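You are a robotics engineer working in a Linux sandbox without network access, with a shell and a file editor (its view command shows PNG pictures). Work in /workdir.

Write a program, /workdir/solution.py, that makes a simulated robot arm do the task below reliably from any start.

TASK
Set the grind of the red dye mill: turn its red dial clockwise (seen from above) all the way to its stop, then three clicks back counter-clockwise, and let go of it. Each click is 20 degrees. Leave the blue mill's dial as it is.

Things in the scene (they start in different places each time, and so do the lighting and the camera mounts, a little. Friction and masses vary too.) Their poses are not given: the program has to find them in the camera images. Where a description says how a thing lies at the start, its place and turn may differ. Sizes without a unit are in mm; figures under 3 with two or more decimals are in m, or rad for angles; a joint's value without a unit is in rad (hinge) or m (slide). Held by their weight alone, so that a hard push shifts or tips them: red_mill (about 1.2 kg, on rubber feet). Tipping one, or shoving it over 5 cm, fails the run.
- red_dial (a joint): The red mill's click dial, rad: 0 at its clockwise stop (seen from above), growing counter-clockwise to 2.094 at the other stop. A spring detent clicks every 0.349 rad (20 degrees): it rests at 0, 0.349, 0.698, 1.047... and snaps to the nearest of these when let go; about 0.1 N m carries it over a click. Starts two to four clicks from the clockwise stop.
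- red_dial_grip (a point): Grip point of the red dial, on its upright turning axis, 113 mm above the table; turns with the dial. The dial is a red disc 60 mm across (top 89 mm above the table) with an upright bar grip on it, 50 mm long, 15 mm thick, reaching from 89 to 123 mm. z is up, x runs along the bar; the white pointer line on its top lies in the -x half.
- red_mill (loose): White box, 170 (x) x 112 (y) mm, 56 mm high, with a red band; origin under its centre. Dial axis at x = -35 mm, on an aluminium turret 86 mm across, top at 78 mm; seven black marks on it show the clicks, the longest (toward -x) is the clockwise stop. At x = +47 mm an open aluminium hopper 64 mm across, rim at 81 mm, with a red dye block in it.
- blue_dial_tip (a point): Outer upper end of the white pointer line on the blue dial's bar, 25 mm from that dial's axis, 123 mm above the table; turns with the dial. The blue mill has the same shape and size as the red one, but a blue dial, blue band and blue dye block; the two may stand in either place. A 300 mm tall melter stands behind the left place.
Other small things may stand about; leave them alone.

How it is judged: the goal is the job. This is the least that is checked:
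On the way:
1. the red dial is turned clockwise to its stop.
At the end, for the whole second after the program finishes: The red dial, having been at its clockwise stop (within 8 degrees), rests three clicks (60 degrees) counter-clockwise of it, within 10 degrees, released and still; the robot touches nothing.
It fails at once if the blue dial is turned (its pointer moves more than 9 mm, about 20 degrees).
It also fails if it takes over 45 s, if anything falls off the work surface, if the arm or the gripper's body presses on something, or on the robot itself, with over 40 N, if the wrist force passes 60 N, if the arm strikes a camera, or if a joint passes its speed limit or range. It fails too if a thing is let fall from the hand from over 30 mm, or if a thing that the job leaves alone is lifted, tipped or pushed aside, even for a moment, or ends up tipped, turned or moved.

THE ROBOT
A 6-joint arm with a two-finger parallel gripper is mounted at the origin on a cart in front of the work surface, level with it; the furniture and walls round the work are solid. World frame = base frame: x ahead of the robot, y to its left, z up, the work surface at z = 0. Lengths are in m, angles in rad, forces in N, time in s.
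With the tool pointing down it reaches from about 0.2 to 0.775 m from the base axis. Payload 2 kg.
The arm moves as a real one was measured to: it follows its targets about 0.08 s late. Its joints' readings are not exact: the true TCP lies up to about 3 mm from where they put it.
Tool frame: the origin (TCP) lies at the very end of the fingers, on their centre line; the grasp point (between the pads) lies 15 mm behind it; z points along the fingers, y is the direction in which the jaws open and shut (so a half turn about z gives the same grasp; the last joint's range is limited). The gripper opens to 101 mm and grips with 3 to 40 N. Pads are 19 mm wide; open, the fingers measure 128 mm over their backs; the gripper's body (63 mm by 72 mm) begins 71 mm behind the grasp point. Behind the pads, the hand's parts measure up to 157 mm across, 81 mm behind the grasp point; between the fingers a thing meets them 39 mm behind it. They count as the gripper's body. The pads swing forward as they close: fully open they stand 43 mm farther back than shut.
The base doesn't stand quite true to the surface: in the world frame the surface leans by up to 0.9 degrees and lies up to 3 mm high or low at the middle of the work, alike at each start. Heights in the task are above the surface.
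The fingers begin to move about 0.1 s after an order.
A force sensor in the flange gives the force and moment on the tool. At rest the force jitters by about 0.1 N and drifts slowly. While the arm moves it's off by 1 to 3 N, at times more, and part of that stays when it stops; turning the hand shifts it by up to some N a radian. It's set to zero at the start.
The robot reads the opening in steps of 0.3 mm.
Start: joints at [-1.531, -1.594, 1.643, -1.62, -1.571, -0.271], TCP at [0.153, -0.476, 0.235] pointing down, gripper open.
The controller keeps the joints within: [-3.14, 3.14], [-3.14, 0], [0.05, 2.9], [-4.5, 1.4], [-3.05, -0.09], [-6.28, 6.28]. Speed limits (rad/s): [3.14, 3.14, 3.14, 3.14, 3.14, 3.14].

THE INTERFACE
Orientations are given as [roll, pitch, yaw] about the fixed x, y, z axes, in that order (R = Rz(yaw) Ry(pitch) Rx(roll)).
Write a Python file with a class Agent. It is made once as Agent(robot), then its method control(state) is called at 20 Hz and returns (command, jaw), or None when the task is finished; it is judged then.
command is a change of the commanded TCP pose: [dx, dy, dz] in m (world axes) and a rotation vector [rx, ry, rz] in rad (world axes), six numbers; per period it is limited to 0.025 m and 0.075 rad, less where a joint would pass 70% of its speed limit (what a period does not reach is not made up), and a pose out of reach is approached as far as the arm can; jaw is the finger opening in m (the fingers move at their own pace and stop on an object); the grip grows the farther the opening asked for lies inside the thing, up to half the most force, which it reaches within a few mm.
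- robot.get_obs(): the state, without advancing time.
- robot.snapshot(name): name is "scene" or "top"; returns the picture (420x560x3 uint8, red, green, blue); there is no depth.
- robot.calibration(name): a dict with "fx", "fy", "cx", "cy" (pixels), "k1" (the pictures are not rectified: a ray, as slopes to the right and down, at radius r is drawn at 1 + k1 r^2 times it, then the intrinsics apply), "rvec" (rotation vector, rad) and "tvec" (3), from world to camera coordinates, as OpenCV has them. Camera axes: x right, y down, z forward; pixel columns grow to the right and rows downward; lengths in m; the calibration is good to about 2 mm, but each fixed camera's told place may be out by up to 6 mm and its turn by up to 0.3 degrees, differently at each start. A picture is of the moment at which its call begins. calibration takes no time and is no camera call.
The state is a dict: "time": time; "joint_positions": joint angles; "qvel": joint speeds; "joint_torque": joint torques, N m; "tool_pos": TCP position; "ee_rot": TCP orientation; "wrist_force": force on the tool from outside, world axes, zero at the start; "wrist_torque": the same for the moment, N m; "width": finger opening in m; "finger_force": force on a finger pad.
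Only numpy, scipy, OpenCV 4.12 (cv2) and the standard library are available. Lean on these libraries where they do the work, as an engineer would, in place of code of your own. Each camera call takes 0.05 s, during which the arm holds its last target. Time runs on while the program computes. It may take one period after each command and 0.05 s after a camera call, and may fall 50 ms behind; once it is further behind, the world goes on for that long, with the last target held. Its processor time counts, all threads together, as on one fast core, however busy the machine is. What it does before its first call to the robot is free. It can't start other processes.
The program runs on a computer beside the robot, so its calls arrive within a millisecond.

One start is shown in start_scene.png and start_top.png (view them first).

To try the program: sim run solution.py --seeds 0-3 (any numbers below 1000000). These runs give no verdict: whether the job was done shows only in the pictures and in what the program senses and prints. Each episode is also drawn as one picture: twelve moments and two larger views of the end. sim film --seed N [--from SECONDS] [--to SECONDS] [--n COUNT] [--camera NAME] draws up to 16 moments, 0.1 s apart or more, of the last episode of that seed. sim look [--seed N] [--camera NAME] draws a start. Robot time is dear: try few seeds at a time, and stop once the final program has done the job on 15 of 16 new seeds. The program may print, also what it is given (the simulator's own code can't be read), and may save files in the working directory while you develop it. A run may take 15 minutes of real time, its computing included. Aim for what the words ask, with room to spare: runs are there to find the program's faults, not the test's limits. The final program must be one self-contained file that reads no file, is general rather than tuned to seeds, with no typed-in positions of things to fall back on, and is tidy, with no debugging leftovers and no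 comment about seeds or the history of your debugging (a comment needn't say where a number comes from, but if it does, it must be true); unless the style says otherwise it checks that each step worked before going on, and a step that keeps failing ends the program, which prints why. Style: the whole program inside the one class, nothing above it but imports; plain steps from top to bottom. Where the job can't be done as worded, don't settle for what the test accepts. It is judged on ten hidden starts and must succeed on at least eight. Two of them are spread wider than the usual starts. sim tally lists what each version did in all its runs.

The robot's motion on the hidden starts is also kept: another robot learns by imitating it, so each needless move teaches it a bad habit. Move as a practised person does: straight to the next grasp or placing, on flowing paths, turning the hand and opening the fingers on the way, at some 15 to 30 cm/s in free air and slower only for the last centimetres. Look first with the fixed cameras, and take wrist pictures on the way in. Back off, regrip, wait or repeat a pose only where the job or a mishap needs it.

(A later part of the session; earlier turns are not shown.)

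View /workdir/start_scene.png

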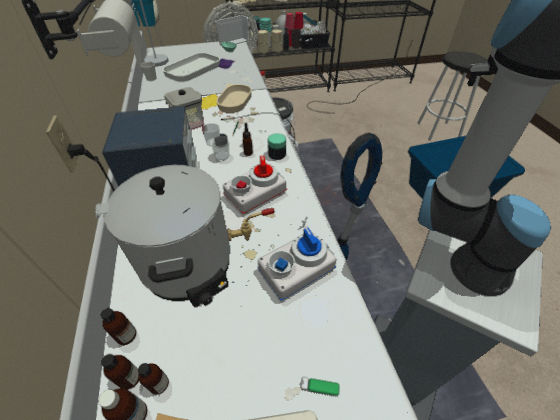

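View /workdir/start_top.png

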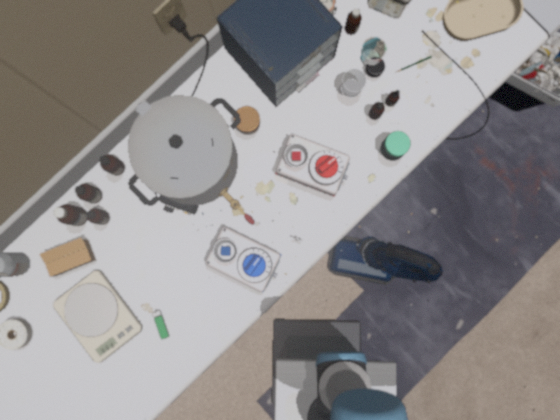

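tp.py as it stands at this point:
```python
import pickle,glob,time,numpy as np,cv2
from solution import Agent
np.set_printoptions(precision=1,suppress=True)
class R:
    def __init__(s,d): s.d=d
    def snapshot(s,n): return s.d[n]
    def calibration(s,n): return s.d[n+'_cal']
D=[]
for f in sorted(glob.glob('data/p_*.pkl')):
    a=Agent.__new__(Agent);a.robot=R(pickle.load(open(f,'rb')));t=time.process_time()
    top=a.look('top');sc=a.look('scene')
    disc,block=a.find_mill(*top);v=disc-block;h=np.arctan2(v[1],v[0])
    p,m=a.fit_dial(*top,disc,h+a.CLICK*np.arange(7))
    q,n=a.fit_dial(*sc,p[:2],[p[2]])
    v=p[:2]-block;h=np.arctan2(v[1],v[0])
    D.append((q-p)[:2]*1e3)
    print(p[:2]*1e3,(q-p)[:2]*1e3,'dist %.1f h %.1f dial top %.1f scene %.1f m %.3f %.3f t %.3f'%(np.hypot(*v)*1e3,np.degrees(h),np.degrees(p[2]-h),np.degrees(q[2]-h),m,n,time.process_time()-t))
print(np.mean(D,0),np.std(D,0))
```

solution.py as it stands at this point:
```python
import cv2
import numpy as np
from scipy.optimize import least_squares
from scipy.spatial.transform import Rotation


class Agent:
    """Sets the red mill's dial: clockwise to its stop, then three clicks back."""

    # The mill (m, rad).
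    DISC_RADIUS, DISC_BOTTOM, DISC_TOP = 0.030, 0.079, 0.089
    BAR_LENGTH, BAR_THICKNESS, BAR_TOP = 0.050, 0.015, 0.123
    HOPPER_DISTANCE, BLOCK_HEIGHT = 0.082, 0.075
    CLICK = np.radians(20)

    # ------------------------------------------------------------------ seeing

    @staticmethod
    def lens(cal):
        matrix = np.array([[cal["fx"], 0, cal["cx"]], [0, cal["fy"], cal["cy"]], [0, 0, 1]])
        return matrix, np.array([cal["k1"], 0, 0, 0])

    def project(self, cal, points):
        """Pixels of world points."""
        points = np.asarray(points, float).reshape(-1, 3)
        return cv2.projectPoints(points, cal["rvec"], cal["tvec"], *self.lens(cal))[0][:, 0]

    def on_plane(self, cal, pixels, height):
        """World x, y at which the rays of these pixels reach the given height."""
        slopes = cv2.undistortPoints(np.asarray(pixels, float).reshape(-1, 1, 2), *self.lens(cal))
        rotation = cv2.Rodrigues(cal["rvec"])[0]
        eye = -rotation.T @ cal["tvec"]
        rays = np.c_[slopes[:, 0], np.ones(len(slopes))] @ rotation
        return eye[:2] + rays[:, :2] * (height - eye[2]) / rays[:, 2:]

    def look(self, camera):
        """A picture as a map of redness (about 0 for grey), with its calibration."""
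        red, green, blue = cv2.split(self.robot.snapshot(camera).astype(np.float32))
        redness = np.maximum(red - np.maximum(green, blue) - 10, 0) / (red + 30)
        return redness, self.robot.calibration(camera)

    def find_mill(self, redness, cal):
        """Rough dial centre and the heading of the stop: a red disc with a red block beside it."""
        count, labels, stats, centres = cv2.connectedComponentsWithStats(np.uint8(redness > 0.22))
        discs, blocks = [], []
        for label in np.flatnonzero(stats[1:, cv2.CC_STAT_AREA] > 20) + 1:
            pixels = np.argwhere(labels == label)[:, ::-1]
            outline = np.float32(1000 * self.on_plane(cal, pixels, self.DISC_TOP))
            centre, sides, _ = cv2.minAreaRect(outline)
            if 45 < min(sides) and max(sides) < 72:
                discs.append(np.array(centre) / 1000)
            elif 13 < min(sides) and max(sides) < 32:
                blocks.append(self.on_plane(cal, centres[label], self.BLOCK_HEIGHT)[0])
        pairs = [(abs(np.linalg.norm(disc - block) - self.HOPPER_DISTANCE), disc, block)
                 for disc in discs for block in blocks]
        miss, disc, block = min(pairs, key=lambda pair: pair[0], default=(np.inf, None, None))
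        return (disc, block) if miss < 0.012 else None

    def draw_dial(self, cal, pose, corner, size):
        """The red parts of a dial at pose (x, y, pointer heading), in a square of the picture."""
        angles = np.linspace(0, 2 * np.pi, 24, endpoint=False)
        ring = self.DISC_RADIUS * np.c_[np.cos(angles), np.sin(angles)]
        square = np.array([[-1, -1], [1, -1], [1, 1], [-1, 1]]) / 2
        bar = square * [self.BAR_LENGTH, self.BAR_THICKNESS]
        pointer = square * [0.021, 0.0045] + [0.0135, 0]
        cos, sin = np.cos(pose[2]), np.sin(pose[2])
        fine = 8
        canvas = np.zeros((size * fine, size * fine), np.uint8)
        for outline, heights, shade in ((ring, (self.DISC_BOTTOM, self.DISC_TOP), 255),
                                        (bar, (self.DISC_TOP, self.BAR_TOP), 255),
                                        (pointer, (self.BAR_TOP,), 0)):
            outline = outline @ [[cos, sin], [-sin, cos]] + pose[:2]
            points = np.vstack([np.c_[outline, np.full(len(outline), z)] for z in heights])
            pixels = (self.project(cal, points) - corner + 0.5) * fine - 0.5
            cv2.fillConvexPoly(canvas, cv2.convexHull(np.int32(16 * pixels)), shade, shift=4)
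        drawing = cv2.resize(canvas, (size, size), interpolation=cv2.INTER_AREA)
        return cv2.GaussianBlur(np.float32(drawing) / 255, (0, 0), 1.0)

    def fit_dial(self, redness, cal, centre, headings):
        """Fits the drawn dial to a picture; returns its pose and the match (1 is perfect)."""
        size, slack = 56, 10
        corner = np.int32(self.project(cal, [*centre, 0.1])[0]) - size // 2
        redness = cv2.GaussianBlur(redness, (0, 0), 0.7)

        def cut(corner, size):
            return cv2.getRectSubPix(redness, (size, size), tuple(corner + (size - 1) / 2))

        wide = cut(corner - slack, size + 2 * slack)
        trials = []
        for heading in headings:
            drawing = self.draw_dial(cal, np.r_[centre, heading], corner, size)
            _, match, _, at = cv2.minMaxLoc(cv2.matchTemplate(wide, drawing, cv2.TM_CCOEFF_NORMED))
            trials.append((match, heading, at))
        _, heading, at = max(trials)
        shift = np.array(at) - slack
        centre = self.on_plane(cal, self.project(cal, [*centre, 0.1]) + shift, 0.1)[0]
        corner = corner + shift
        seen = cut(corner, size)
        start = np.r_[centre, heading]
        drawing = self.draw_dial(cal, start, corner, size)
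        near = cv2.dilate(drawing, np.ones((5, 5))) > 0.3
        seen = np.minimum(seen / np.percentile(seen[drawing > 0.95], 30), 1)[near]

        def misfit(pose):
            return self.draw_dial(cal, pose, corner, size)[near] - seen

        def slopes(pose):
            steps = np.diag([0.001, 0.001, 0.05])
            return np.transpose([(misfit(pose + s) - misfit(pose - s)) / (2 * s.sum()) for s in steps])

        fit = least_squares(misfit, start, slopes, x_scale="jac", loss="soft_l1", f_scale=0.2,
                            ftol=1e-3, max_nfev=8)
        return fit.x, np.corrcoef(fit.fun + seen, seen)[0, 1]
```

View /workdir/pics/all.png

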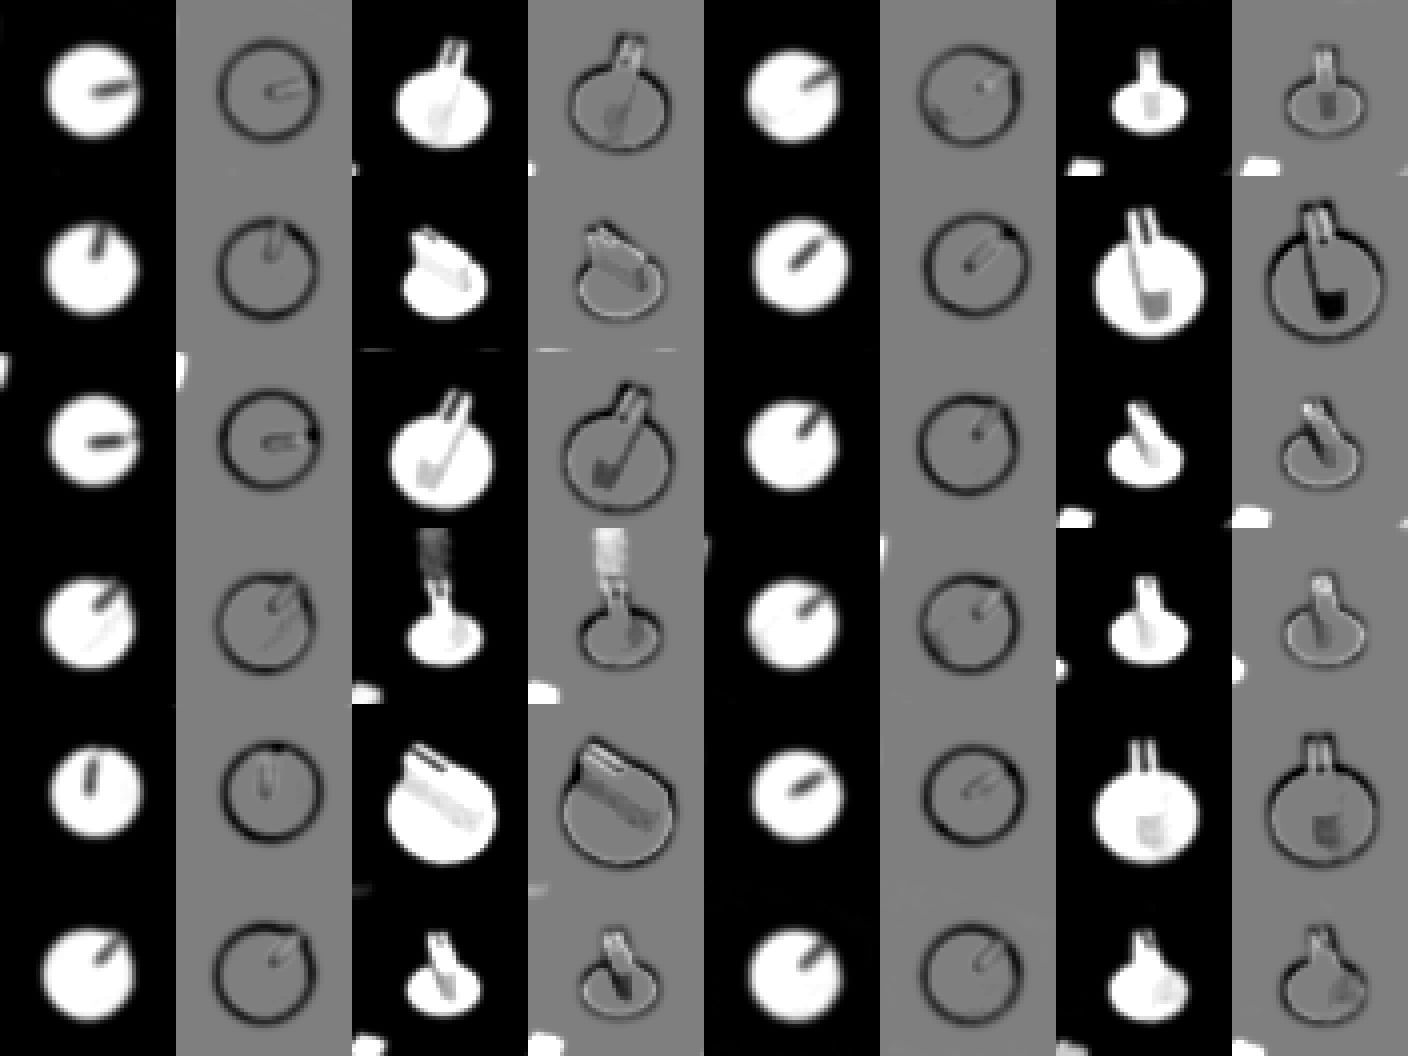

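```bash
cd /workdir; python3 - <<'E'
s=open('solution.py').read()
s=s.replace("(0, 0), 1.0)","(0, 0), self.B[cal['fx']>400]) ** self.G[cal['fx']>400]")
s=s.replace("        redness = cv2.GaussianBlur(redness, (0, 0), 0.7)\n","")
s=s.replace("seen = np.minimum(seen / np.percentile(seen[drawing > 0.95], 30), 1)[near]","seen = np.minimum(seen / (self.L[cal['fx']>400]*np.median(seen[drawing > 0.9])), 1)\n        seen = cv2.GaussianBlur(seen, (0, 0), 0.7)[near]")
s=s.replace("ftol=1e-3","ftol=1e-4")
open('sol_t.py','w').write(s)
E
cat > tg.py <<'E'
exec(open('tp.py').read().split('D=[]')[0].replace('from solution','from sol_t'))
ds=[pickle.load(open(f,'rb')) for f in sorted(glob.glob('data/p_*.pkl'))]
def ev(B,G,L,bh=.075):
    Agent.B,Agent.G,Agent.L,Agent.BLOCK_HEIGHT=B,G,L,bh;o=[]
    for d in ds:
        a=Agent.__new__(Agent);a.robot=R(d)
        top=a.look('top');sc=a.look('scene')
        disc,block=a.find_mill(*top);v=disc-block;h=np.arctan2(v[1],v[0])
        p,m=a.fit_dial(*top,disc,h+a.CLICK*np.arange(1,6))
        q,n=a.fit_dial(*sc,p[:2],[p[2]])
        v=p[:2]-block;h=np.arctan2(v[1],v[0])
        o.append([(np.degrees(p[2]-h)+10)%20-10,(np.degrees(q[2]-h)+10)%20-10,np.degrees(q[2]-p[2]),m*100,n*100,np.hypot(*v)*1e3])
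    o=np.array(o);print(B,G,L,bh,o.mean(0),o.std(0));return o
for B,G,L in [((.75,1.1),(1,1),(.6,.9)),((.75,1.1),(1.3,1.5),(.6,.9)),((.85,1.2),(1.3,1.5),(.7,.9)),((.85,1.2),(1.6,2),(.7,.9)),((.85,1.1),(1,1.3),(.5,.7))]: o=ev(B,G,L)
print(o)
for bh in (.06,.068,.082): o=ev((.85,1.2),(1.3,1.5),(.7,.9),bh)
print(o)
E
python3 tg.py
```

```text
(0.75, 1.1) (1, 1) (0.6, 0.9) 0.075 [ 0.8 -2.4 -3.2 97.1 97.4 81.4] [2.3 3.8 3.3 0.5 0.9 0.8]
(0.75, 1.1) (1.3, 1.5) (0.6, 0.9) 0.075 [ 0.4 -1.7 -2.1 98.6 97.9 81.4] [1.9 3.1 2.5 0.4 0.8 0.7]
(0.85, 1.2) (1.3, 1.5) (0.7, 0.9) 0.075 [ 0.5 -2.3 -2.8 98.8 97.9 81.4] [2.  3.5 2.9 0.3 0.8 0.7]
(0.85, 1.2) (1.6, 2) (0.7, 0.9) 0.075 [ 0.6 -1.6 -2.2 99.  98.  81.4] [2.1 3.  2.5 0.3 0.9 0.7]
(0.85, 1.1) (1, 1.3) (0.5, 0.7) 0.075 [ 0.3 -2.4 -2.6 98.5 97.7 81.4] [1.8 3.3 2.7 0.4 0.9 0.7]
[[ 0.8  2.   1.3 98.9 97.8 80.9]
 [ 0.5 -6.9 -7.4 98.9 98.6 81.4]
 [ 1.5  3.5  2.  98.4 98.  80.8]
 [ 0.9 -3.8 -4.7 99.1 95.2 81.7]
 [ 1.7  1.5 -0.2 97.8 97.  81.1]
 [ 0.2 -3.6 -3.8 98.1 98.1 81.8]
 [-0.2 -1.3 -1.  98.7 98.4 82.6]
 [ 3.  -1.2 -4.2 98.5 96.6 80.8]
 [ 0.3 -5.8 -6.2 98.8 98.3 82.5]
 [-0.4 -1.9 -1.5 98.5 98.3 81.9]
 [-4.6 -7.4 -2.8 98.  97.9 79.9]
 [-0.6 -3.5 -2.9 98.9 98.3 81.3]]
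(0.85, 1.2) (1.3, 1.5) (0.7, 0.9) 0.06 [ 1.4 -1.7 -3.1 98.8 97.9 82.3] [2.5 2.8 2.8 0.3 0.9 0.7]
(0.85, 1.2) (1.3, 1.5) (0.7, 0.9) 0.068 [ 1.  -1.9 -2.9 98.8 97.9 81.8] [2.4 3.1 3.1 0.3 0.9 0.4]
(0.85, 1.2) (1.3, 1.5) (0.7, 0.9) 0.082 [ 0.4 -2.5 -2.9 98.8 97.9 81. ] [2.  3.8 3.1 0.3 0.9 1.2]
[[ 0.1  2.4  2.3 99.3 98.3 80.5]
 [ 0.4 -7.5 -7.9 99.1 98.9 81.3]
 [ 2.4  4.8  2.4 98.6 98.4 80. ]
 [ 1.6 -4.3 -5.9 99.2 96.7 81.6]
 [ 2.2  1.3 -0.9 98.2 97.4 79.9]
 [ 0.6 -3.8 -4.4 98.5 97.3 81.9]
 [ 0.1 -1.9 -1.9 99.1 98.8 82.9]
 [ 3.4  0.1 -3.3 98.8 96.  79.5]
 [-0.2 -7.  -6.8 99.  97.8 82.8]
 [-0.2 -2.6 -2.4 98.8 98.6 81.6]
 [-5.  -7.2 -2.1 98.5 98.2 78.8]
 [-0.8 -4.1 -3.3 99.1 98.7 81.3]]
```

```bash
cd /workdir; sed -i 's/(pointer, (self.BAR_TOP,), 0)/(pointer, (self.BAR_TOP,), 0 if cal["fx"]>400 else self.S)/' sol_t.py; sed -i '/^for B,G,L/,$d' tg.py; cat >> tg.py <<'E'
for S,db in ((255,.079),(128,.079),(0,.082),(255,.082),(128,.082),(128,.085)):
    Agent.S=S;Agent.DISC_BOTTOM=db;print(S,db,end=' ');o=ev((.85,1.2),(1.5,1.8),(.7,.9),.068);print(o[:,2])
E
python3 tg.py
```

```text
255 0.079 (0.85, 1.2) (1.5, 1.8) (0.7, 0.9) 0.068 [ 0.7 -1.1 -1.8 99.1 98.1 81.8] [2.2 2.7 2.4 0.3 1.1 0.4]
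[ 2.  -4.9  0.9 -5.5  1.8 -3.5 -0.6 -2.9 -4.1 -1.  -2.3 -1.8]
128 0.079 (0.85, 1.2) (1.5, 1.8) (0.7, 0.9) 0.068 [ 0.7 -1.2 -1.9 99.1 98.7 81.8] [2.2 2.8 2.6 0.3 0.7 0.4]
[ 2.4 -5.6  1.6 -5.3  1.6 -3.4 -2.  -2.3 -4.7 -1.  -2.1 -2. ]
0 0.082 (0.85, 1.2) (1.5, 1.8) (0.7, 0.9) 0.068 [ 1.2 -1.3 -2.4 99.2 98.1 81.8] [2.6 3.  2.7 0.3 0.9 0.4]
[ 2.1 -6.3  2.3 -4.9 -4.2 -4.6 -0.4 -2.9 -5.5 -1.5 -1.2 -2.2]
255 0.082 (0.85, 1.2) (1.5, 1.8) (0.7, 0.9) 0.068 [ 1.2 -0.8 -2.  99.2 98.3 81.8] [2.6 2.5 2.2 0.3 0.8 0.4]
[ 2.2 -3.6  1.5 -5.5 -1.5 -4.7 -1.4 -3.1 -3.5 -1.5 -1.3 -1.6]
128 0.082 (0.85, 1.2) (1.5, 1.8) (0.7, 0.9) 0.068 [ 1.2 -1.  -2.2 99.2 99.  81.8] [2.6 2.7 2.4 0.3 0.8 0.4]
[ 2.4 -4.9  1.9 -5.  -3.3 -4.6 -1.1 -2.9 -4.3 -1.6 -1.3 -2. ]
128 0.085 (0.85, 1.2) (1.5, 1.8) (0.7, 0.9) 0.068 [ 1.  -0.8 -1.9 99.2 98.3 81.7] [2.2 3.  2.9 0.2 1.1 0.4]
[ 2.7 -4.2  2.9 -4.8 -6.7 -2.2  0.9 -3.4 -3.9 -0.6 -2.8 -0.6]
```

```bash
cd /workdir; python3 - <<'E'
s=open('solution.py').read()
s=s.replace("0.030, 0.079, 0.089","0.030, 0.081, 0.089").replace("0.082, 0.075","0.082, 0.068")
s=s.replace("(0, 0), 1.0)","(0, 0), 1.0) ** 1.6").replace("(self.BAR_TOP,), 0)","(self.BAR_TOP,), 60)")
s=s.replace("        redness = cv2.GaussianBlur(redness, (0, 0), 0.7)\n","")
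s=s.replace("seen = np.minimum(seen / np.percentile(seen[drawing > 0.95], 30), 1)[near]","seen = np.minimum(seen / (0.8 * np.median(seen[drawing > 0.9])), 1)\n        seen = cv2.GaussianBlur(seen, (0, 0), 0.7)[near]")
s=s.replace("ftol=1e-3","ftol=1e-4")
open('solution.py','w').write(s); open('see.txt','w').write(s)
E
python3 tp.py
cat see.txt > exp.py; cat >> exp.py <<'E'

    def __init__(self, robot):
        self.robot=robot; self.state=robot.get_obs()
        self.pos=self.state['tool_pos'].copy(); self.yaw=self.state['ee_rot'][2]; self.jaw=0.101
        self.steps=self.job(); self.log=[]; self.tag=''
    def control(self,state):
        self.state=state
        r=next(self.steps,None)
        self.log.append((self.tag,state,self.pos.copy(),self.yaw,self.jaw))
        if r is None:
            import pickle,time
            pickle.dump(self.log,open('/workdir/data/l_%d.pkl'%time.time_ns(),'wb'))
        return r
    def cmd(self,pos,yaw):
        c=np.r_[pos-self.pos,0,0,yaw-self.yaw]; self.pos=np.array(pos);self.yaw=yaw
        return c,self.jaw
    def hold(self,n):
        for _ in range(n): yield self.cmd(self.pos,self.yaw)
    def job(self):
        from scipy.interpolate import BPoly
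        top=self.look('top');sc=self.look('scene')
        disc,block=self.find_mill(*top);v=disc-block;h=np.arctan2(v[1],v[0])
        p,m=self.fit_dial(*top,disc,h+self.CLICK*np.arange(7))
        q,n=self.fit_dial(*sc,p[:2],[p[2]])
        c=(p[:2]+q[:2])/2;print(p,q,np.degrees(p[2]-h))
        yaw=self.yaw+(p[2]-self.yaw+np.pi/2)%np.pi-np.pi/2
        s=self.pos.copy();g=np.r_[c,0.100];ab=np.r_[c,s[2]]
        pts=BPoly(np.array([s,(s+ab)/2,ab,ab,ab,g])[:,None],[0,1])(np.linspace(0,1,400))
        L=np.r_[0,np.cumsum(np.linalg.norm(np.diff(pts,axis=0),axis=1))]
        d=v=0;y0=self.yaw;self.tag='go'
        while d<L[-1]:
            v=min(v+0.04,0.3,0.02+2.5*(L[-1]-d));d+=v*.05
            f=min(d/(L[-1]-.1),1);f=f*f*(3-2*f);self.jaw=0.101+f*(0.04-0.101)
            yield self.cmd(np.array([np.interp(d,L,pts[:,i]) for i in range(3)]),y0+f*(yaw-y0))
        self.tag='hold';yield from self.hold(8)
        self.tag='close'
        while self.jaw>0.008:
            self.jaw-=0.0012;yield from self.hold(1)
        self.tag='hold';yield from self.hold(8)
        self.tag='cw';t0=self.state['wrist_torque'][2];y0=self.yaw
        while self.state['wrist_torque'][2]-t0<0.3 and y0-self.yaw<p[2]-h+0.25:
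            yield self.cmd(self.pos,self.yaw-0.02)
        self.tag='hold';yield from self.hold(4)
        self.tag='ccw';e=y0-round((p[2]-h)/self.CLICK-3)*self.CLICK
        while self.yaw<e: yield self.cmd(self.pos,min(self.yaw+0.04,e))
        self.tag='hold';yield from self.hold(6)
        self.tag='open';self.jaw=.04;yield from self.hold(12)
        self.tag='up'
        for _ in range(12): yield self.cmd(self.pos+[0,0,.007],self.yaw)
        yield from self.hold(4)
        print(self.fit_dial(*self.look('scene'),q[:2],h+self.CLICK*np.arange(7)),h+3*self.CLICK)
E
cat > show.py <<'E'
import pickle,glob,sys,numpy as np
log=pickle.load(open(sorted(glob.glob('data/l_*.pkl'))[int(sys.argv[1])],'rb'))
for i,(tag,s,p,y,j) in enumerate(log):
    if tag=='go' and i%5 and log[i+6][0]=='go': continue
    a=s['ee_rot'][2];R=np.array([[np.cos(a),np.sin(a),0],[-np.sin(a),np.cos(a),0],[0,0,1]])
    F=R@s['wrist_force'];T=R@s['wrist_torque'];P=s['tool_pos']*1e3
    print('%-5s %5.2f P %6.1f %6.1f %5.1f yaw %6.1f %6.1f jaw %5.1f %5.1f ff %4.1f F %5.1f %5.1f %5.1f T %5.2f %5.2f %6.3f'%(tag,s['time'],*P,np.degrees(y),np.degrees(a),j*1e3,s['width']*1e3,s['finger_force'],*F,*T))
E
sim run exp.py --seeds 0-1; python3 show.py -2
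```

```text
[392.5 198.6] [ 5.7 -3.2] dist 81.3 h -117.2 dial top 40.3 scene 41.2 m 0.995 0.994 t 0.268
[617.6 118.6] [-9.5 -1. ] dist 81.5 h -95.1 dial top 81.4 scene 75.8 m 0.994 0.986 t 0.126
[363.7 308.3] [1.3 6.6] dist 81.5 h -123.5 dial top 40.6 scene 43.2 m 0.990 0.994 t 0.193
[706.3  46.3] [-12.1  10.9] dist 81.8 h -106.6 dial top 63.6 scene 59.5 m 0.996 0.977 t 0.174
[324.3 334. ] [ 3.6 -0.8] dist 82.4 h -88.4 dial top 81.4 scene 78.2 m 0.987 0.988 t 0.159
[649.2  14.4] [ 7.5 -4. ] dist 81.5 h -105.1 dial top 61.8 scene 59.1 m 0.990 0.962 t 0.130
[590.4 -19. ] [5.3 0.7] dist 82.0 h -99.4 dial top 42.0 scene 41.9 m 0.995 0.985 t 0.175
[384.  369.1] [-5.9  3.6] dist 82.1 h -106.0 dial top 62.7 scene 59.6 m 0.992 0.965 t 0.144
[592.1   7.5] [ 7.4 -1.7] dist 82.0 h -98.4 dial top 61.1 scene 56.1 m 0.994 0.966 t 0.162
[593.4  31.6] [-0.4 -0.9] dist 82.3 h -128.5 dial top 80.8 scene 80.2 m 0.992 0.980 t 0.134
[411.8 345.4] [-11.5   1.5] dist 81.3 h -109.7 dial top 55.2 scene 52.6 m 0.988 0.993 t 0.165
[530.7  83.4] [3.9 0.7] dist 81.4 h -102.6 dial top 60.7 scene 58.3 m 0.994 0.996 t 0.137
[-0.4  1. ] [7.1 4.1]
seed 0: ran (14.42 s, 0.07 s of it while the program computed)
  peaks (forces smoothed over 0.04 s; joint_speed as a share of its limit): {'wrist_N': 8.13, 'joint_speed': 0.25}
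  printed:
    [ 0.61758118  0.11855689 -0.22187831] [ 0.60802789  0.11755463 -0.33664602] 82.88125866034935
    (array([ 0.60706728,  0.11809743, -0.74377092]), np.float64(0.979731794239954)) -0.6212316090844845
seed 1: ran (12.54 s, 0.09 s of it while the program computed)
  peaks (forces smoothed over 0.04 s; joint_speed as a share of its limit): {'wrist_N': 10.31, 'joint_speed': 0.34}
  printed:
    [ 0.39251679  0.19859261 -1.35450179] [ 0.39813676  0.19535728 -1.32095209] 39.500040554371026
    (array([ 0.40074993,  0.19602121, -1.04552445]), np.float64(0.9959049615897708)) -0.9967100037849723
seed 0 drawn, picture: /workdir/pics/film_14_0.png
seed 1 drawn, picture: /workdir/pics/film_14_1.png
2 run
go     0.00 P  152.9 -476.0 235.0 yaw  -72.2  -72.2 jaw 101.0 100.8 ff  0.0 F   0.0   0.0   0.0 T -0.00  0.02  0.005
go     0.44 P  158.4 -460.6 234.8 yaw  -72.2  -72.2 jaw 100.4 100.8 ff  0.0 F   1.1  -1.2  -0.4 T -0.11 -0.11 -0.002
go     0.69 P  179.6 -402.2 235.0 yaw  -72.6  -72.4 jaw  96.8  99.4 ff  0.0 F  -0.1  -0.2  -1.2 T -0.00  0.01 -0.005
go     0.94 P  205.1 -331.7 235.1 yaw  -73.1  -72.8 jaw  90.5  94.6 ff  0.0 F  -1.0  -0.3  -0.1 T -0.01  0.00 -0.015
go     1.19 P  230.6 -261.1 235.1 yaw  -73.9  -73.5 jaw  82.3  87.5 ff  0.0 F   0.0  -0.7  -0.6 T  0.00  0.02  0.002
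go     1.44 P  256.0 -190.6 235.0 yaw  -74.7  -74.3 jaw  73.0  78.7 ff  0.0 F   0.2   1.8  -1.0 T  0.00 -0.00  0.004
go     1.69 P  281.5 -120.1 235.0 yaw  -75.5  -75.1 jaw  63.6  69.3 ff  0.0 F   0.3  -0.6  -0.1 T  0.00 -0.01 -0.000
go     1.94 P  306.8  -49.6 234.8 yaw  -76.3  -75.9 jaw  54.7  59.9 ff  0.0 F  -0.7   1.6  -0.3 T -0.01  0.02  0.014
go     2.19 P  332.2   20.9 234.3 yaw  -77.0  -76.6 jaw  47.3  51.7 ff  0.0 F  -1.0   1.3  -0.7 T  0.02 -0.01  0.001
go     2.44 P  357.6   91.5 232.7 yaw  -77.4  -77.2 jaw  42.1  44.9 ff  0.0 F   0.4  -1.0   0.2 T -0.01  0.01  0.006
go     2.69 P  382.9  161.4 224.7 yaw  -77.6  -77.5 jaw  40.0  40.9 ff  0.0 F   0.3  -0.1   1.9 T  0.04  0.06 -0.008
go     2.94 P  394.9  196.1 174.1 yaw  -77.6  -77.6 jaw  40.0  40.0 ff  0.0 F  -0.4  -0.8   0.3 T  0.03  0.06  0.006
go     3.19 P  395.2  197.0 134.1 yaw  -77.6  -77.6 jaw  40.0  40.0 ff  0.0 F   0.3   0.1  -0.7 T -0.01 -0.00 -0.007
go     3.44 P  395.3  197.0 113.6 yaw  -77.6  -77.6 jaw  40.0  40.0 ff  0.0 F   0.2  -0.2   1.0 T  0.01  0.01  0.001
go     3.49 P  395.3  197.0 110.9 yaw  -77.6  -77.6 jaw  40.0  40.0 ff  0.0 F   0.2   0.1  -0.6 T  0.02  0.00  0.003
go     3.54 P  395.3  197.0 108.6 yaw  -77.6  -77.6 jaw  40.0  40.0 ff  0.0 F  -0.3  -0.3  -0.7 T -0.00  0.01  0.000
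go     3.59 P  395.3  197.0 106.5 yaw  -77.6  -77.6 jaw  40.0  40.0 ff  0.0 F  -0.3   0.2  -0.5 T  0.01 -0.00  0.008
go     3.64 P  395.3  197.0 104.7 yaw  -77.6  -77.6 jaw  40.0  40.0 ff  0.0 F   0.2   0.4  -0.5 T  0.00  0.01 -0.008
go     3.69 P  395.3  197.0 103.1 yaw  -77.6  -77.6 jaw  40.0  40.0 ff  0.0 F   0.1  -0.4  -0.3 T  0.02  0.01  0.004
hold   3.74 P  395.3  197.0 101.7 yaw  -77.6  -77.6 jaw  40.0  40.0 ff  0.0 F  -0.4   0.3   0.0 T  0.01  0.03  0.004
hold   3.79 P  395.3  197.0 100.6 yaw  -77.6  -77.6 jaw  40.0  40.0 ff  0.0 F  -0.6   0.1  -0.4 T  0.01 -0.01 -0.003
hold   3.84 P  395.2  197.0 100.1 yaw  -77.6  -77.6 jaw  40.0  40.0 ff  0.0 F  -0.5  -0.2  -0.2 T -0.02  0.02 -0.001
hold   3.89 P  395.3  197.0 100.0 yaw  -77.6  -77.6 jaw  40.0  40.0 ff  0.0 F  -0.4  -0.1   0.1 T  0.01 -0.01 -0.020
hold   3.94 P  395.3  197.0 100.0 yaw  -77.6  -77.6 jaw  40.0  40.0 ff  0.0 F  -0.5  -0.1   0.1 T -0.00 -0.00  0.010
hold   3.99 P  395.3  197.0 100.0 yaw  -77.6  -77.6 jaw  40.0  40.0 ff  0.0 F  -0.5  -0.3   0.2 T  0.01  0.00 -0.002
hold   4.04 P  395.3  197.0 100.0 yaw  -77.6  -77.6 jaw  40.0  40.0 ff  0.0 F  -0.7  -0.3   0.2 T -0.01  0.02 -0.004
hold   4.09 P  395.3  197.0 100.0 yaw  -77.6  -77.6 jaw  40.0  40.0 ff  0.0 F  -0.8  -0.2   0.1 T  0.00  0.01 -0.002
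close  4.14 P  395.3  197.0 100.0 yaw  -77.6  -77.6 jaw  38.8  40.0 ff  0.0 F  -0.7  -0.2   0.2 T -0.01  0.01 -0.014
close  4.19 P  395.3  197.0 100.0 yaw  -77.6  -77.6 jaw  37.6  40.0 ff  0.0 F  -0.5  -0.4   0.2 T  0.00 -0.00 -0.011
close  4.24 P  395.3  197.0 100.0 yaw  -77.6  -77.6 jaw  36.4  40.0 ff  0.0 F  -0.7  -0.2   0.3 T  0.00  0.01 -0.004
close  4.29 P  395.3  197.0 100.0 yaw  -77.6  -77.6 jaw  35.2  38.9 ff  0.0 F  -0.7  -0.3   0.0 T  0.01 -0.01  0.002
close  4.34 P  395.3  197.0 100.0 yaw  -77.6  -77.6 jaw  34.0  37.8 ff  0.0 F  -0.5  -0.2  -0.0 T  0.01 -0.01 -0.012
close  4.39 P  395.3  197.0 100.0 yaw  -77.6  -77.6 jaw  32.8  36.4 ff  0.0 F  -0.5  -0.4   0.1 T  0.01  0.00  0.001
close  4.44 P  395.3  197.0 100.0 yaw  -77.6  -77.6 jaw  31.6  35.2 ff  0.0 F  -0.5  -0.3   0.1 T  0.00 -0.01 -0.014
close  4.49 P  395.3  197.0 100.0 yaw  -77.6  -77.6 jaw  30.4  34.1 ff  0.0 F  -0.7  -0.3  -0.0 T  0.01  0.00 -0.011
close  4.54 P  395.3  197.0 100.0 yaw  -77.6  -77.6 jaw  29.2  32.9 ff  0.0 F  -0.6  -0.5  -0.1 T  0.01 -0.00 -0.018
close  4.59 P  395.3  197.0 100.0 yaw  -77.6  -77.6 jaw  28.0  31.5 ff  0.0 F  -0.6  -0.3  -0.2 T  0.01 -0.01 -0.007
close  4.64 P  395.3  197.0 100.0 yaw  -77.6  -77.6 jaw  26.8  30.4 ff  0.0 F  -0.5  -0.4   0.2 T  0.01  0.01  0.001
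close  4.69 P  395.3  197.0 100.0 yaw  -77.6  -77.6 jaw  25.6  29.3 ff  0.0 F  -0.5  -0.5   0.1 T -0.00  0.00  0.000
close  4.74 P  395.3  197.0 100.0 yaw  -77.6  -77.6 jaw  24.4  28.1 ff  0.0 F  -0.4  -0.2   0.0 T -0.01 -0.01 -0.009
close  4.79 P  395.3  197.0 100.0 yaw  -77.6  -77.6 jaw  23.2  26.7 ff  0.0 F  -0.7  -0.4   0.2 T  0.01  0.01  0.012
close  4.84 P  395.3  197.0 100.0 yaw  -77.6  -77.6 jaw  22.0  25.6 ff  0.0 F  -0.4  -0.4  -0.0 T -0.01  0.00  0.003
close  4.89 P  395.3  197.0 100.0 yaw  -77.6  -77.6 jaw  20.8  24.4 ff  0.0 F  -0.8  -0.3   0.1 T  0.01  0.00  0.007
close  4.94 P  395.3  197.0 100.0 yaw  -77.6  -77.6 jaw  19.6  23.3 ff  0.0 F  -0.7   0.0   0.1 T -0.01 -0.00 -0.009
close  4.99 P  395.3  197.0 100.0 yaw  -77.6  -77.6 jaw  18.4  22.2 ff  0.0 F  -0.4  -0.5   0.0 T  0.02 -0.02 -0.015
close  5.04 P  395.3  197.0 100.0 yaw  -77.6  -77.6 jaw  17.2  20.7 ff  0.0 F  -0.6  -0.4   0.3 T  0.00 -0.01 -0.014
close  5.09 P  395.3  197.0 100.0 yaw  -77.6  -77.6 jaw  16.0  19.6 ff  0.0 F  -0.5  -0.5   0.2 T  0.01 -0.01 -0.014
close  5.14 P  395.3  197.0 100.0 yaw  -77.6  -77.6 jaw  14.8  18.5 ff  0.0 F  -0.4  -0.3   0.2 T  0.01  0.02 -0.002
close  5.19 P  395.3  197.0 100.0 yaw  -77.6  -77.6 jaw  13.6  17.3 ff  0.0 F  -0.5  -0.5   0.3 T -0.00 -0.01 -0.012
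close  5.24 P  395.1  196.9 100.0 yaw  -77.6  -77.6 jaw  12.4  16.2 ff  1.7 F  -0.8  -3.9   3.1 T -1.14 -0.02 -0.019
close  5.29 P  395.0  196.9 100.0 yaw  -77.6  -77.6 jaw  11.2  15.1 ff  2.7 F  -0.5  -5.7   5.1 T -1.77 -0.12 -0.044
close  5.34 P  394.9  196.9 100.0 yaw  -77.6  -77.6 jaw  10.0  14.5 ff 14.2 F  -0.4  -6.6   7.1 T -2.23 -0.10 -0.036
close  5.39 P  394.9  196.9 100.1 yaw  -77.6  -77.6 jaw   8.8  14.5 ff 17.3 F  -0.5  -6.7   7.5 T -2.25 -0.12 -0.039
close  5.44 P  394.9  196.9 100.1 yaw  -77.6  -77.6 jaw   7.6  14.5 ff 17.3 F  -0.3  -6.5   7.8 T -2.25 -0.11 -0.050
hold   5.49 P  394.9  196.9 100.1 yaw  -77.6  -77.6 jaw   7.6  14.5 ff 17.3 F  -0.3  -6.4   7.3 T -2.24 -0.13 -0.038
hold   5.54 P  394.9  196.9 100.1 yaw  -77.6  -77.6 jaw   7.6  14.5 ff 17.3 F  -0.5  -6.4   7.7 T -2.24 -0.11 -0.043
hold   5.59 P  394.9  196.9 100.1 yaw  -77.6  -77.6 jaw   7.6  14.5 ff 17.3 F  -0.4  -6.5   7.5 T -2.24 -0.11 -0.050
hold   5.64 P  394.9  196.9 100.1 yaw  -77.6  -77.6 jaw   7.6  14.5 ff 17.3 F  -0.4  -6.5   7.3 T -2.25 -0.11 -0.051
hold   5.69 P  394.9  196.9 100.1 yaw  -77.6  -77.6 jaw   7.6  14.5 ff 17.3 F  -0.2  -6.7   7.6 T -2.23 -0.10 -0.044
hold   5.74 P  394.9  196.9 100.1 yaw  -77.6  -77.6 jaw   7.6  14.5 ff 17.3 F  -0.5  -6.7   7.5 T -2.25 -0.11 -0.050
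hold   5.79 P  394.9  196.9 100.1 yaw  -77.6  -77.6 jaw   7.6  14.5 ff 17.3 F  -0.3  -6.8   7.4 T -2.24 -0.10 -0.058
hold   5.84 P  394.9  196.9 100.1 yaw  -77.6  -77.6 jaw   7.6  14.5 ff 17.3 F  -0.1  -6.4   7.6 T -2.25 -0.10 -0.046
cw     5.89 P  394.9  196.9 100.1 yaw  -78.8  -77.6 jaw   7.6  14.5 ff 17.3 F  -0.5  -6.8   7.4 T -2.24 -0.10 -0.044
cw     5.94 P  394.9  196.9 100.1 yaw  -79.9  -77.7 jaw   7.6  14.5 ff 17.3 F  -0.3  -6.8   7.6 T -2.21 -0.13 -0.001
cw     5.99 P  395.0  196.9 100.1 yaw  -81.0  -78.4 jaw   7.6  14.5 ff 17.3 F   0.4  -7.2   7.3 T -2.05 -0.19  0.076
cw     6.04 P  395.0  196.9 100.1 yaw  -82.2  -79.4 jaw   7.6  14.5 ff 17.2 F   0.9  -4.8   6.4 T -1.68 -0.20  0.132
cw     6.09 P  395.1  196.9 100.1 yaw  -83.3  -80.5 jaw   7.6  14.5 ff 17.0 F   0.2  -3.7   5.0 T -1.29 -0.20  0.123
cw     6.14 P  395.2  196.9 100.1 yaw  -84.5  -81.6 jaw   7.6  14.5 ff 16.9 F   0.2  -3.1   3.9 T -0.92 -0.20  0.095
cw     6.19 P  395.3  196.9 100.1 yaw  -85.6  -82.8 jaw   7.6  14.5 ff 16.9 F   0.1  -2.1   2.9 T -0.54 -0.21  0.073
cw     6.24 P  395.3  196.9 100.1 yaw  -86.8  -83.9 jaw   7.6  14.5 ff 17.0 F   0.1  -1.2   2.6 T -0.18 -0.16  0.049
cw     6.29 P  395.4  196.9 100.1 yaw  -87.9  -85.0 jaw   7.6  14.5 ff 17.1 F   0.2  -0.1   0.9 T  0.18 -0.13  0.040
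cw     6.34 P  395.5  197.0 100.1 yaw  -89.1  -86.2 jaw   7.6  14.5 ff 17.2 F   0.3   0.3  -0.2 T  0.53 -0.09  0.059
cw     6.39 P  395.6  197.0 100.1 yaw  -90.2  -87.3 jaw   7.6  14.5 ff 17.3 F  -0.1   1.4  -0.3 T  0.88 -0.04  0.039
cw     6.44 P  395.7  197.0 100.1 yaw  -91.4  -88.5 jaw   7.6  14.5 ff 17.4 F  -0.3   3.1  -1.4 T  1.18 -0.00  0.028
cw     6.49 P  395.7  197.0 100.1 yaw  -92.5  -89.6 jaw   7.6  14.5 ff 17.4 F   0.6   2.8  -1.6 T  1.10  0.04  0.037
cw     6.54 P  395.7  197.0 100.1 yaw  -93.7  -90.8 jaw   7.6  14.5 ff 17.4 F  -0.4   2.5  -1.2 T  1.14  0.06  0.014
cw     6.59 P  395.7  197.0 100.1 yaw  -94.8  -91.9 jaw   7.6  14.5 ff 17.4 F   0.1   2.5  -1.4 T  1.15  0.09 -0.008
cw     6.64 P  395.7  197.0 100.1 yaw  -95.9  -93.1 jaw   7.6  14.5 ff 17.4 F   0.1   2.4  -1.1 T  1.16  0.09 -0.020
cw     6.69 P  395.7  196.9 100.1 yaw  -97.1  -94.2 jaw   7.6  14.5 ff 17.4 F   0.4   1.8  -0.5 T  1.17  0.10 -0.036
cw     6.74 P  395.7  196.9 100.1 yaw  -98.2  -95.4 jaw   7.6  14.5 ff 17.4 F   0.7   2.3  -0.9 T  1.21  0.11 -0.042
cw     6.79 P  395.7  196.9 100.1 yaw  -99.4  -96.5 jaw   7.6  14.5 ff 17.4 F   0.1   2.3  -1.7 T  1.21  0.13 -0.039
cw     6.84 P  395.7  196.9 100.1 yaw -100.5  -97.7 jaw   7.6  14.5 ff 17.4 F  -0.3   1.7  -2.0 T  1.14  0.11  0.016
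cw     6.89 P  395.7  196.9 100.1 yaw -101.7  -98.8 jaw   7.6  14.5 ff 17.5 F   0.8   1.1  -0.5 T  0.80  0.06  0.137
cw     6.94 P  395.6  196.9 100.1 yaw -102.8  -99.9 jaw   7.6  14.5 ff 17.6 F  -0.1   0.8   0.3 T  0.75  0.06  0.179
cw     6.99 P  395.6  196.9 100.1 yaw -104.0 -101.1 jaw   7.6  14.5 ff 17.5 F   0.3   1.2  -0.3 T  0.83  0.13  0.134
cw     7.04 P  395.6  196.9 100.1 yaw -105.1 -102.2 jaw   7.6  14.5 ff 17.5 F   0.3   1.3  -0.9 T  0.89  0.14  0.115
cw     7.09 P  395.7  196.9 100.1 yaw -106.3 -103.4 jaw   7.6  14.5 ff 17.5 F   0.4   0.9  -0.7 T  0.93  0.16  0.121
cw     7.14 P  395.7  196.9 100.1 yaw -107.4 -104.5 jaw   7.6  14.5 ff 17.5 F   0.3   0.8  -0.5 T  0.97  0.16  0.092
cw     7.19 P  395.7  196.9 100.1 yaw -108.5 -105.7 jaw   7.6  14.5 ff 17.4 F   0.5   0.7  -1.0 T  1.02  0.17  0.083
cw     7.24 P  395.7  196.9 100.1 yaw -109.7 -106.8 jaw   7.6  14.5 ff 17.4 F   0.8   1.2  -1.4 T  1.07  0.18  0.041
cw     7.29 P  395.7  196.9 100.1 yaw -110.8 -108.0 jaw   7.6  14.5 ff 17.4 F   1.3   1.3  -1.0 T  1.10  0.19  0.033
cw     7.34 P  395.7  196.9 100.1 yaw -112.0 -109.1 jaw   7.6  14.5 ff 17.4 F   0.7   0.9  -0.8 T  1.12  0.17  0.031
cw     7.39 P  395.7  196.9 100.1 yaw -113.1 -110.3 jaw   7.6  14.5 ff 17.4 F   1.4   1.2  -1.1 T  1.14  0.18  0.028
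cw     7.44 P  395.7  196.9 100.1 yaw -114.3 -111.4 jaw   7.6  14.5 ff 17.4 F   0.8   0.6  -0.9 T  1.18  0.19 -0.026
cw     7.49 P  395.7  196.8 100.1 yaw -115.4 -112.6 jaw   7.6  14.5 ff 17.4 F   0.8   1.2  -0.7 T  1.22  0.18 -0.016
cw     7.54 P  395.7  196.8 100.1 yaw -116.6 -113.7 jaw   7.6  14.5 ff 17.4 F   1.1   0.8  -1.1 T  1.24  0.18 -0.035
cw     7.59 P  395.7  196.8 100.1 yaw -117.7 -114.9 jaw   7.6  14.5 ff 17.4 F   1.1   1.3  -1.3 T  1.25  0.16 -0.023
cw     7.64 P  395.7  196.8 100.1 yaw -118.9 -116.0 jaw   7.6  14.5 ff 17.4 F   1.5   1.5  -0.9 T  1.28  0.17 -0.046
cw     7.69 P  395.7  196.8 100.1 yaw -120.0 -117.1 jaw   7.6  14.5 ff 17.4 F   1.5   1.4  -1.2 T  1.30  0.17 -0.051
cw     7.74 P  395.7  196.8 100.1 yaw -121.2 -118.3 jaw   7.6  14.5 ff 17.4 F   1.7   1.5   0.1 T  1.26  0.14 -0.025
cw     7.79 P  395.7  196.8 100.1 yaw -122.3 -119.4 jaw   7.6  14.5 ff 17.7 F   2.3  -0.4   0.8 T  0.75 -0.02  0.194
hold   7.84 P  395.5  196.9 100.1 yaw -122.3 -120.6 jaw   7.6  14.5 ff 18.2 F   1.8  -4.0   2.7 T -0.21 -0.09  0.332
hold   7.89 P  395.4  197.0 100.1 yaw -122.3 -121.6 jaw   7.6  14.5 ff 18.1 F   2.2  -3.4   2.3 T -0.31 -0.06  0.293
hold   7.94 P  395.4  197.1 100.1 yaw -122.3 -122.1 jaw   7.6  14.5 ff 18.1 F   2.4  -3.1   2.7 T -0.29 -0.07  0.307
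hold   7.99 P  395.3  197.1 100.1 yaw -122.3 -122.2 jaw   7.6  14.5 ff 18.1 F   2.2  -3.0   2.9 T -0.30 -0.05  0.317
ccw    8.04 P  395.4  197.1 100.1 yaw -120.0 -122.3 jaw   7.6  14.5 ff 18.1 F   2.6  -3.1   2.7 T -0.29 -0.07  0.327
ccw    8.09 P  395.3  197.1 100.1 yaw -117.7 -122.1 jaw   7.6  14.5 ff 18.0 F   2.3  -3.3   2.7 T -0.30 -0.04  0.249
ccw    8.14 P  395.3  197.1 100.1 yaw -115.4 -120.7 jaw   7.6  14.5 ff 18.0 F   1.4  -4.2   3.2 T -0.53  0.01 -0.179
ccw    8.19 P  395.2  197.2 100.1 yaw -113.1 -118.7 jaw   7.6  14.5 ff 18.3 F   1.2  -6.5   3.6 T -1.16 -0.05 -0.211
ccw    8.24 P  395.1  197.3 100.1 yaw -110.8 -116.5 jaw   7.6  14.5 ff 18.4 F   1.9  -8.5   5.2 T -1.76 -0.14 -0.182
ccw    8.29 P  395.1  197.3 100.1 yaw -108.5 -114.3 jaw   7.6  14.5 ff 18.4 F   1.9  -7.8   6.0 T -1.61 -0.08 -0.120
ccw    8.34 P  395.0  197.3 100.1 yaw -106.3 -112.0 jaw   7.6  14.5 ff 18.4 F   2.0  -7.1   5.4 T -1.79 -0.06 -0.112
ccw    8.39 P  395.0  197.3 100.1 yaw -104.0 -109.7 jaw   7.6  14.5 ff 18.4 F   1.3  -7.8   6.1 T -1.90 -0.02 -0.083
ccw    8.44 P  395.0  197.3 100.1 yaw -101.7 -107.4 jaw   7.6  14.5 ff 18.5 F   1.0  -8.1   5.9 T -1.98 -0.02 -0.074
ccw    8.49 P  394.9  197.3 100.1 yaw  -99.4 -105.1 jaw   7.6  14.5 ff 18.5 F   0.6  -7.5   6.3 T -2.07  0.00 -0.036
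ccw    8.54 P  394.9  197.3 100.1 yaw  -97.1 -102.8 jaw   7.6  14.5 ff 18.5 F   0.4  -8.3   6.3 T -2.14  0.04 -0.022
ccw    8.59 P  394.9  197.3 100.1 yaw  -94.8 -100.5 jaw   7.6  14.5 ff 18.5 F  -0.3  -7.5   5.8 T -1.87  0.16 -0.159
ccw    8.64 P  395.1  197.2 100.1 yaw  -92.5  -98.2 jaw   7.6  14.5 ff 18.3 F   0.5  -5.4   4.1 T -1.19  0.09 -0.206
ccw    8.69 P  395.0  197.2 100.1 yaw  -90.2  -95.9 jaw   7.6  14.5 ff 18.5 F   0.4  -6.9   5.6 T -1.78  0.08 -0.171
ccw    8.74 P  395.0  197.1 100.1 yaw  -87.9  -93.7 jaw   7.6  14.5 ff 18.5 F   0.5  -6.5   6.2 T -1.94  0.04 -0.121
ccw    8.79 P  395.0  197.1 100.1 yaw  -85.6  -91.4 jaw   7.6  14.5 ff 18.6 F  -0.0  -6.8   6.8 T -2.04  0.02 -0.111
ccw    8.84 P  394.9  197.1 100.1 yaw  -83.3  -89.1 jaw   7.6  14.5 ff 18.6 F   0.8  -6.9   7.8 T -2.14  0.03 -0.072
ccw    8.89 P  394.9  197.1 100.1 yaw  -81.0  -86.8 jaw   7.6  14.5 ff 18.6 F   0.4  -7.6   7.2 T -2.22  0.05 -0.047
ccw    8.94 P  394.9  197.1 100.1 yaw  -78.8  -84.5 jaw   7.6  14.5 ff 18.6 F  -0.2  -7.8   7.0 T -2.28  0.10 -0.029
ccw    8.99 P  394.9  197.0 100.1 yaw  -76.5  -82.2 jaw   7.6  14.5 ff 18.6 F  -0.2  -7.2   7.5 T -2.34  0.08  0.007
ccw    9.04 P  394.9  197.0 100.1 yaw  -74.2  -79.9 jaw   7.6  14.5 ff 18.6 F  -0.3  -6.3   6.7 T -2.18  0.16 -0.088
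ccw    9.09 P  395.0  197.0 100.1 yaw  -71.9  -77.6 jaw   7.6  14.5 ff 18.5 F   0.1  -4.6   4.9 T -1.49  0.02 -0.190
ccw    9.14 P  395.0  196.9 100.1 yaw  -69.6  -75.3 jaw   7.6  14.5 ff 18.6 F  -0.6  -5.7   7.5 T -2.00  0.06 -0.164
ccw    9.19 P  395.0  196.9 100.1 yaw  -67.3  -73.0 jaw   7.6  14.5 ff 18.6 F  -0.4  -5.7   8.1 T -2.13  0.05 -0.102
ccw    9.24 P  395.0  196.9 100.1 yaw  -65.0  -70.7 jaw   7.6  14.5 ff 18.6 F  -0.6  -5.5   7.6 T -2.21  0.06 -0.087
ccw    9.29 P  395.0  196.8 100.1 yaw  -62.7  -68.5 jaw   7.6  14.5 ff 18.6 F  -1.5  -5.4   7.8 T -2.28  0.07 -0.062
ccw    9.34 P  395.0  196.8 100.1 yaw  -60.4  -66.2 jaw   7.6  14.5 ff 18.6 F  -0.3  -6.5   7.8 T -2.33  0.09 -0.020
ccw    9.39 P  395.0  196.8 100.1 yaw  -58.1  -63.9 jaw   7.6  14.5 ff 18.6 F  -0.8  -6.3   7.2 T -2.38  0.10 -0.017
ccw    9.44 P  395.0  196.8 100.1 yaw  -57.6  -61.6 jaw   7.6  14.5 ff 18.6 F  -0.7  -6.0   8.4 T -2.39  0.15  0.005
hold   9.49 P  395.0  196.7 100.1 yaw  -57.6  -59.4 jaw   7.6  14.5 ff 18.6 F  -1.1  -5.1   6.8 T -2.25  0.19 -0.019
hold   9.54 P  395.0  196.7 100.1 yaw  -57.6  -58.3 jaw   7.6  14.5 ff 18.5 F  -1.1  -3.9   6.3 T -1.89  0.11 -0.163
hold   9.59 P  395.1  196.7 100.1 yaw  -57.6  -57.8 jaw   7.6  14.5 ff 18.6 F  -1.0  -3.8   6.5 T -1.88  0.11 -0.165
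hold   9.64 P  395.1  196.7 100.1 yaw  -57.6  -57.7 jaw   7.6  14.5 ff 18.6 F  -0.8  -4.0   6.6 T -1.89  0.12 -0.175
hold   9.69 P  395.1  196.7 100.1 yaw  -57.6  -57.6 jaw   7.6  14.5 ff 18.6 F  -0.9  -3.7   6.7 T -1.92  0.12 -0.168
hold   9.74 P  395.1  196.7 100.1 yaw  -57.6  -57.6 jaw   7.6  14.5 ff 18.6 F  -0.8  -3.9   7.2 T -1.92  0.14 -0.171
open   9.79 P  395.1  196.7 100.1 yaw  -57.6  -57.6 jaw  40.0  14.5 ff 18.6 F  -0.8  -3.9   6.8 T -1.93  0.15 -0.165
open   9.84 P  395.1  196.7 100.1 yaw  -57.6  -57.6 jaw  40.0  14.5 ff 18.6 F  -1.0  -4.0   6.9 T -1.93  0.15 -0.169
open   9.89 P  395.1  196.7 100.1 yaw  -57.6  -57.6 jaw  40.0  14.5 ff 18.6 F  -0.7  -3.8   6.9 T -1.92  0.12 -0.155
open   9.94 P  395.2  196.9 100.0 yaw  -57.6  -57.6 jaw  40.0  19.6 ff  0.0 F  -0.6   1.4   0.4 T  0.03 -0.02  0.019
open   9.99 P  395.3  197.0 100.0 yaw  -57.6  -57.6 jaw  40.0  25.8 ff  0.0 F  -0.4   0.9   0.2 T  0.02 -0.01  0.005
open  10.04 P  395.3  197.0 100.0 yaw  -57.6  -57.6 jaw  40.0  32.1 ff  0.0 F  -0.1   1.1   0.3 T -0.01  0.01  0.023
open  10.09 P  395.3  197.0 100.0 yaw  -57.6  -57.6 jaw  40.0  38.3 ff  0.0 F  -0.4   1.3   0.4 T -0.00 -0.01  0.029
open  10.14 P  395.3  197.0 100.0 yaw  -57.6  -57.6 jaw  40.0  40.0 ff  0.0 F  -0.2   1.1   0.3 T  0.02 -0.01  0.008
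open  10.19 P  395.3  197.0 100.0 yaw  -57.6  -57.6 jaw  40.0  40.0 ff  0.0 F  -0.5   1.3   0.1 T  0.01  0.00  0.015
open  10.24 P  395.3  197.0 100.0 yaw  -57.6  -57.6 jaw  40.0  40.0 ff  0.0 F  -0.3   1.3   0.4 T  0.01  0.01  0.001
open  10.29 P  395.3  197.0 100.0 yaw  -57.6  -57.6 jaw  40.0  40.0 ff  0.0 F  -0.2   1.4   0.2 T  0.02 -0.01 -0.001
open  10.34 P  395.3  197.0 100.0 yaw  -57.6  -57.6 jaw  40.0  40.0 ff  0.0 F  -0.3   1.4   0.2 T -0.00  0.01  0.015
up    10.39 P  395.3  197.0 100.0 yaw  -57.6  -57.6 jaw  40.0  40.0 ff  0.0 F  -0.3   1.1   0.1 T  0.02  0.00  0.015
up    10.44 P  395.1  196.9 100.4 yaw  -57.6  -57.6 jaw  40.0  40.0 ff  0.0 F  -0.1   1.5  -1.2 T  0.02 -0.01  0.007
up    10.49 P  394.9  196.9 104.2 yaw  -57.6  -57.6 jaw  40.0  40.0 ff  0.0 F   0.1   1.6  -1.5 T  0.01  0.01  0.029
up    10.54 P  395.1  196.9 110.4 yaw  -57.6  -57.6 jaw  40.0  40.0 ff  0.0 F   0.0   0.7  -1.6 T  0.02  0.01  0.002
up    10.59 P  395.3  197.0 117.4 yaw  -57.6  -57.6 jaw  40.0  40.0 ff  0.0 F   0.3   1.8  -0.7 T  0.02 -0.00  0.023
up    10.64 P  395.3  197.0 124.4 yaw  -57.6  -57.6 jaw  40.0  40.0 ff  0.0 F   0.2   0.9  -0.7 T  0.02  0.01  0.000
up    10.69 P  395.4  197.0 131.4 yaw  -57.6  -57.6 jaw  40.0  40.0 ff  0.0 F   0.1   0.7  -0.5 T  0.01  0.01  0.026
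up    10.74 P  395.4  197.0 138.5 yaw  -57.6  -57.6 jaw  40.0  40.0 ff  0.0 F  -0.3   1.5  -0.5 T  0.01  0.00  0.015
up    10.79 P  395.4  197.0 145.5 yaw  -57.6  -57.6 jaw  40.0  40.0 ff  0.0 F  -1.2   1.5  -0.2 T  0.01  0.02  0.034
up    10.84 P  395.4  197.0 152.5 yaw  -57.6  -57.6 jaw  40.0  40.0 ff  0.0 F  -1.2   1.1   0.0 T  0.01 -0.00  0.010
up    10.89 P  395.4  197.0 159.5 yaw  -57.6  -57.6 jaw  40.0  40.0 ff  0.0 F  -0.7   1.3  -0.6 T  0.00  0.03  0.025
up    10.94 P  395.4  197.0 166.5 yaw  -57.6  -57.6 jaw  40.0  40.0 ff  0.0 F  -0.9   1.9   0.5 T  0.01  0.01  0.018
up    10.99 P  395.4  197.0 173.5 yaw  -57.6  -57.6 jaw  40.0  40.0 ff  0.0 F   0.3   1.5  -0.1 T  0.01  0.01  0.026
up    11.04 P  395.5  197.0 180.0 yaw  -57.6  -57.6 jaw  40.0  40.0 ff  0.0 F  -0.3   0.4   2.1 T  0.00  0.01  0.012
up    11.09 P  395.8  197.0 183.3 yaw  -57.6  -57.6 jaw  40.0  40.0 ff  0.0 F  -0.3   0.7   0.9 T  0.02  0.00  0.010
up    11.14 P  395.6  197.0 184.0 yaw  -57.6  -57.6 jaw  40.0  40.0 ff  0.0 F  -0.3   1.3  -0.6 T  0.02  0.01  0.011
up    11.19 P  395.4  197.0 184.1 yaw  -57.6  -57.6 jaw  40.0  40.0 ff  0.0 F  -0.4   1.3  -0.3 T  0.02  0.01  0.015
```

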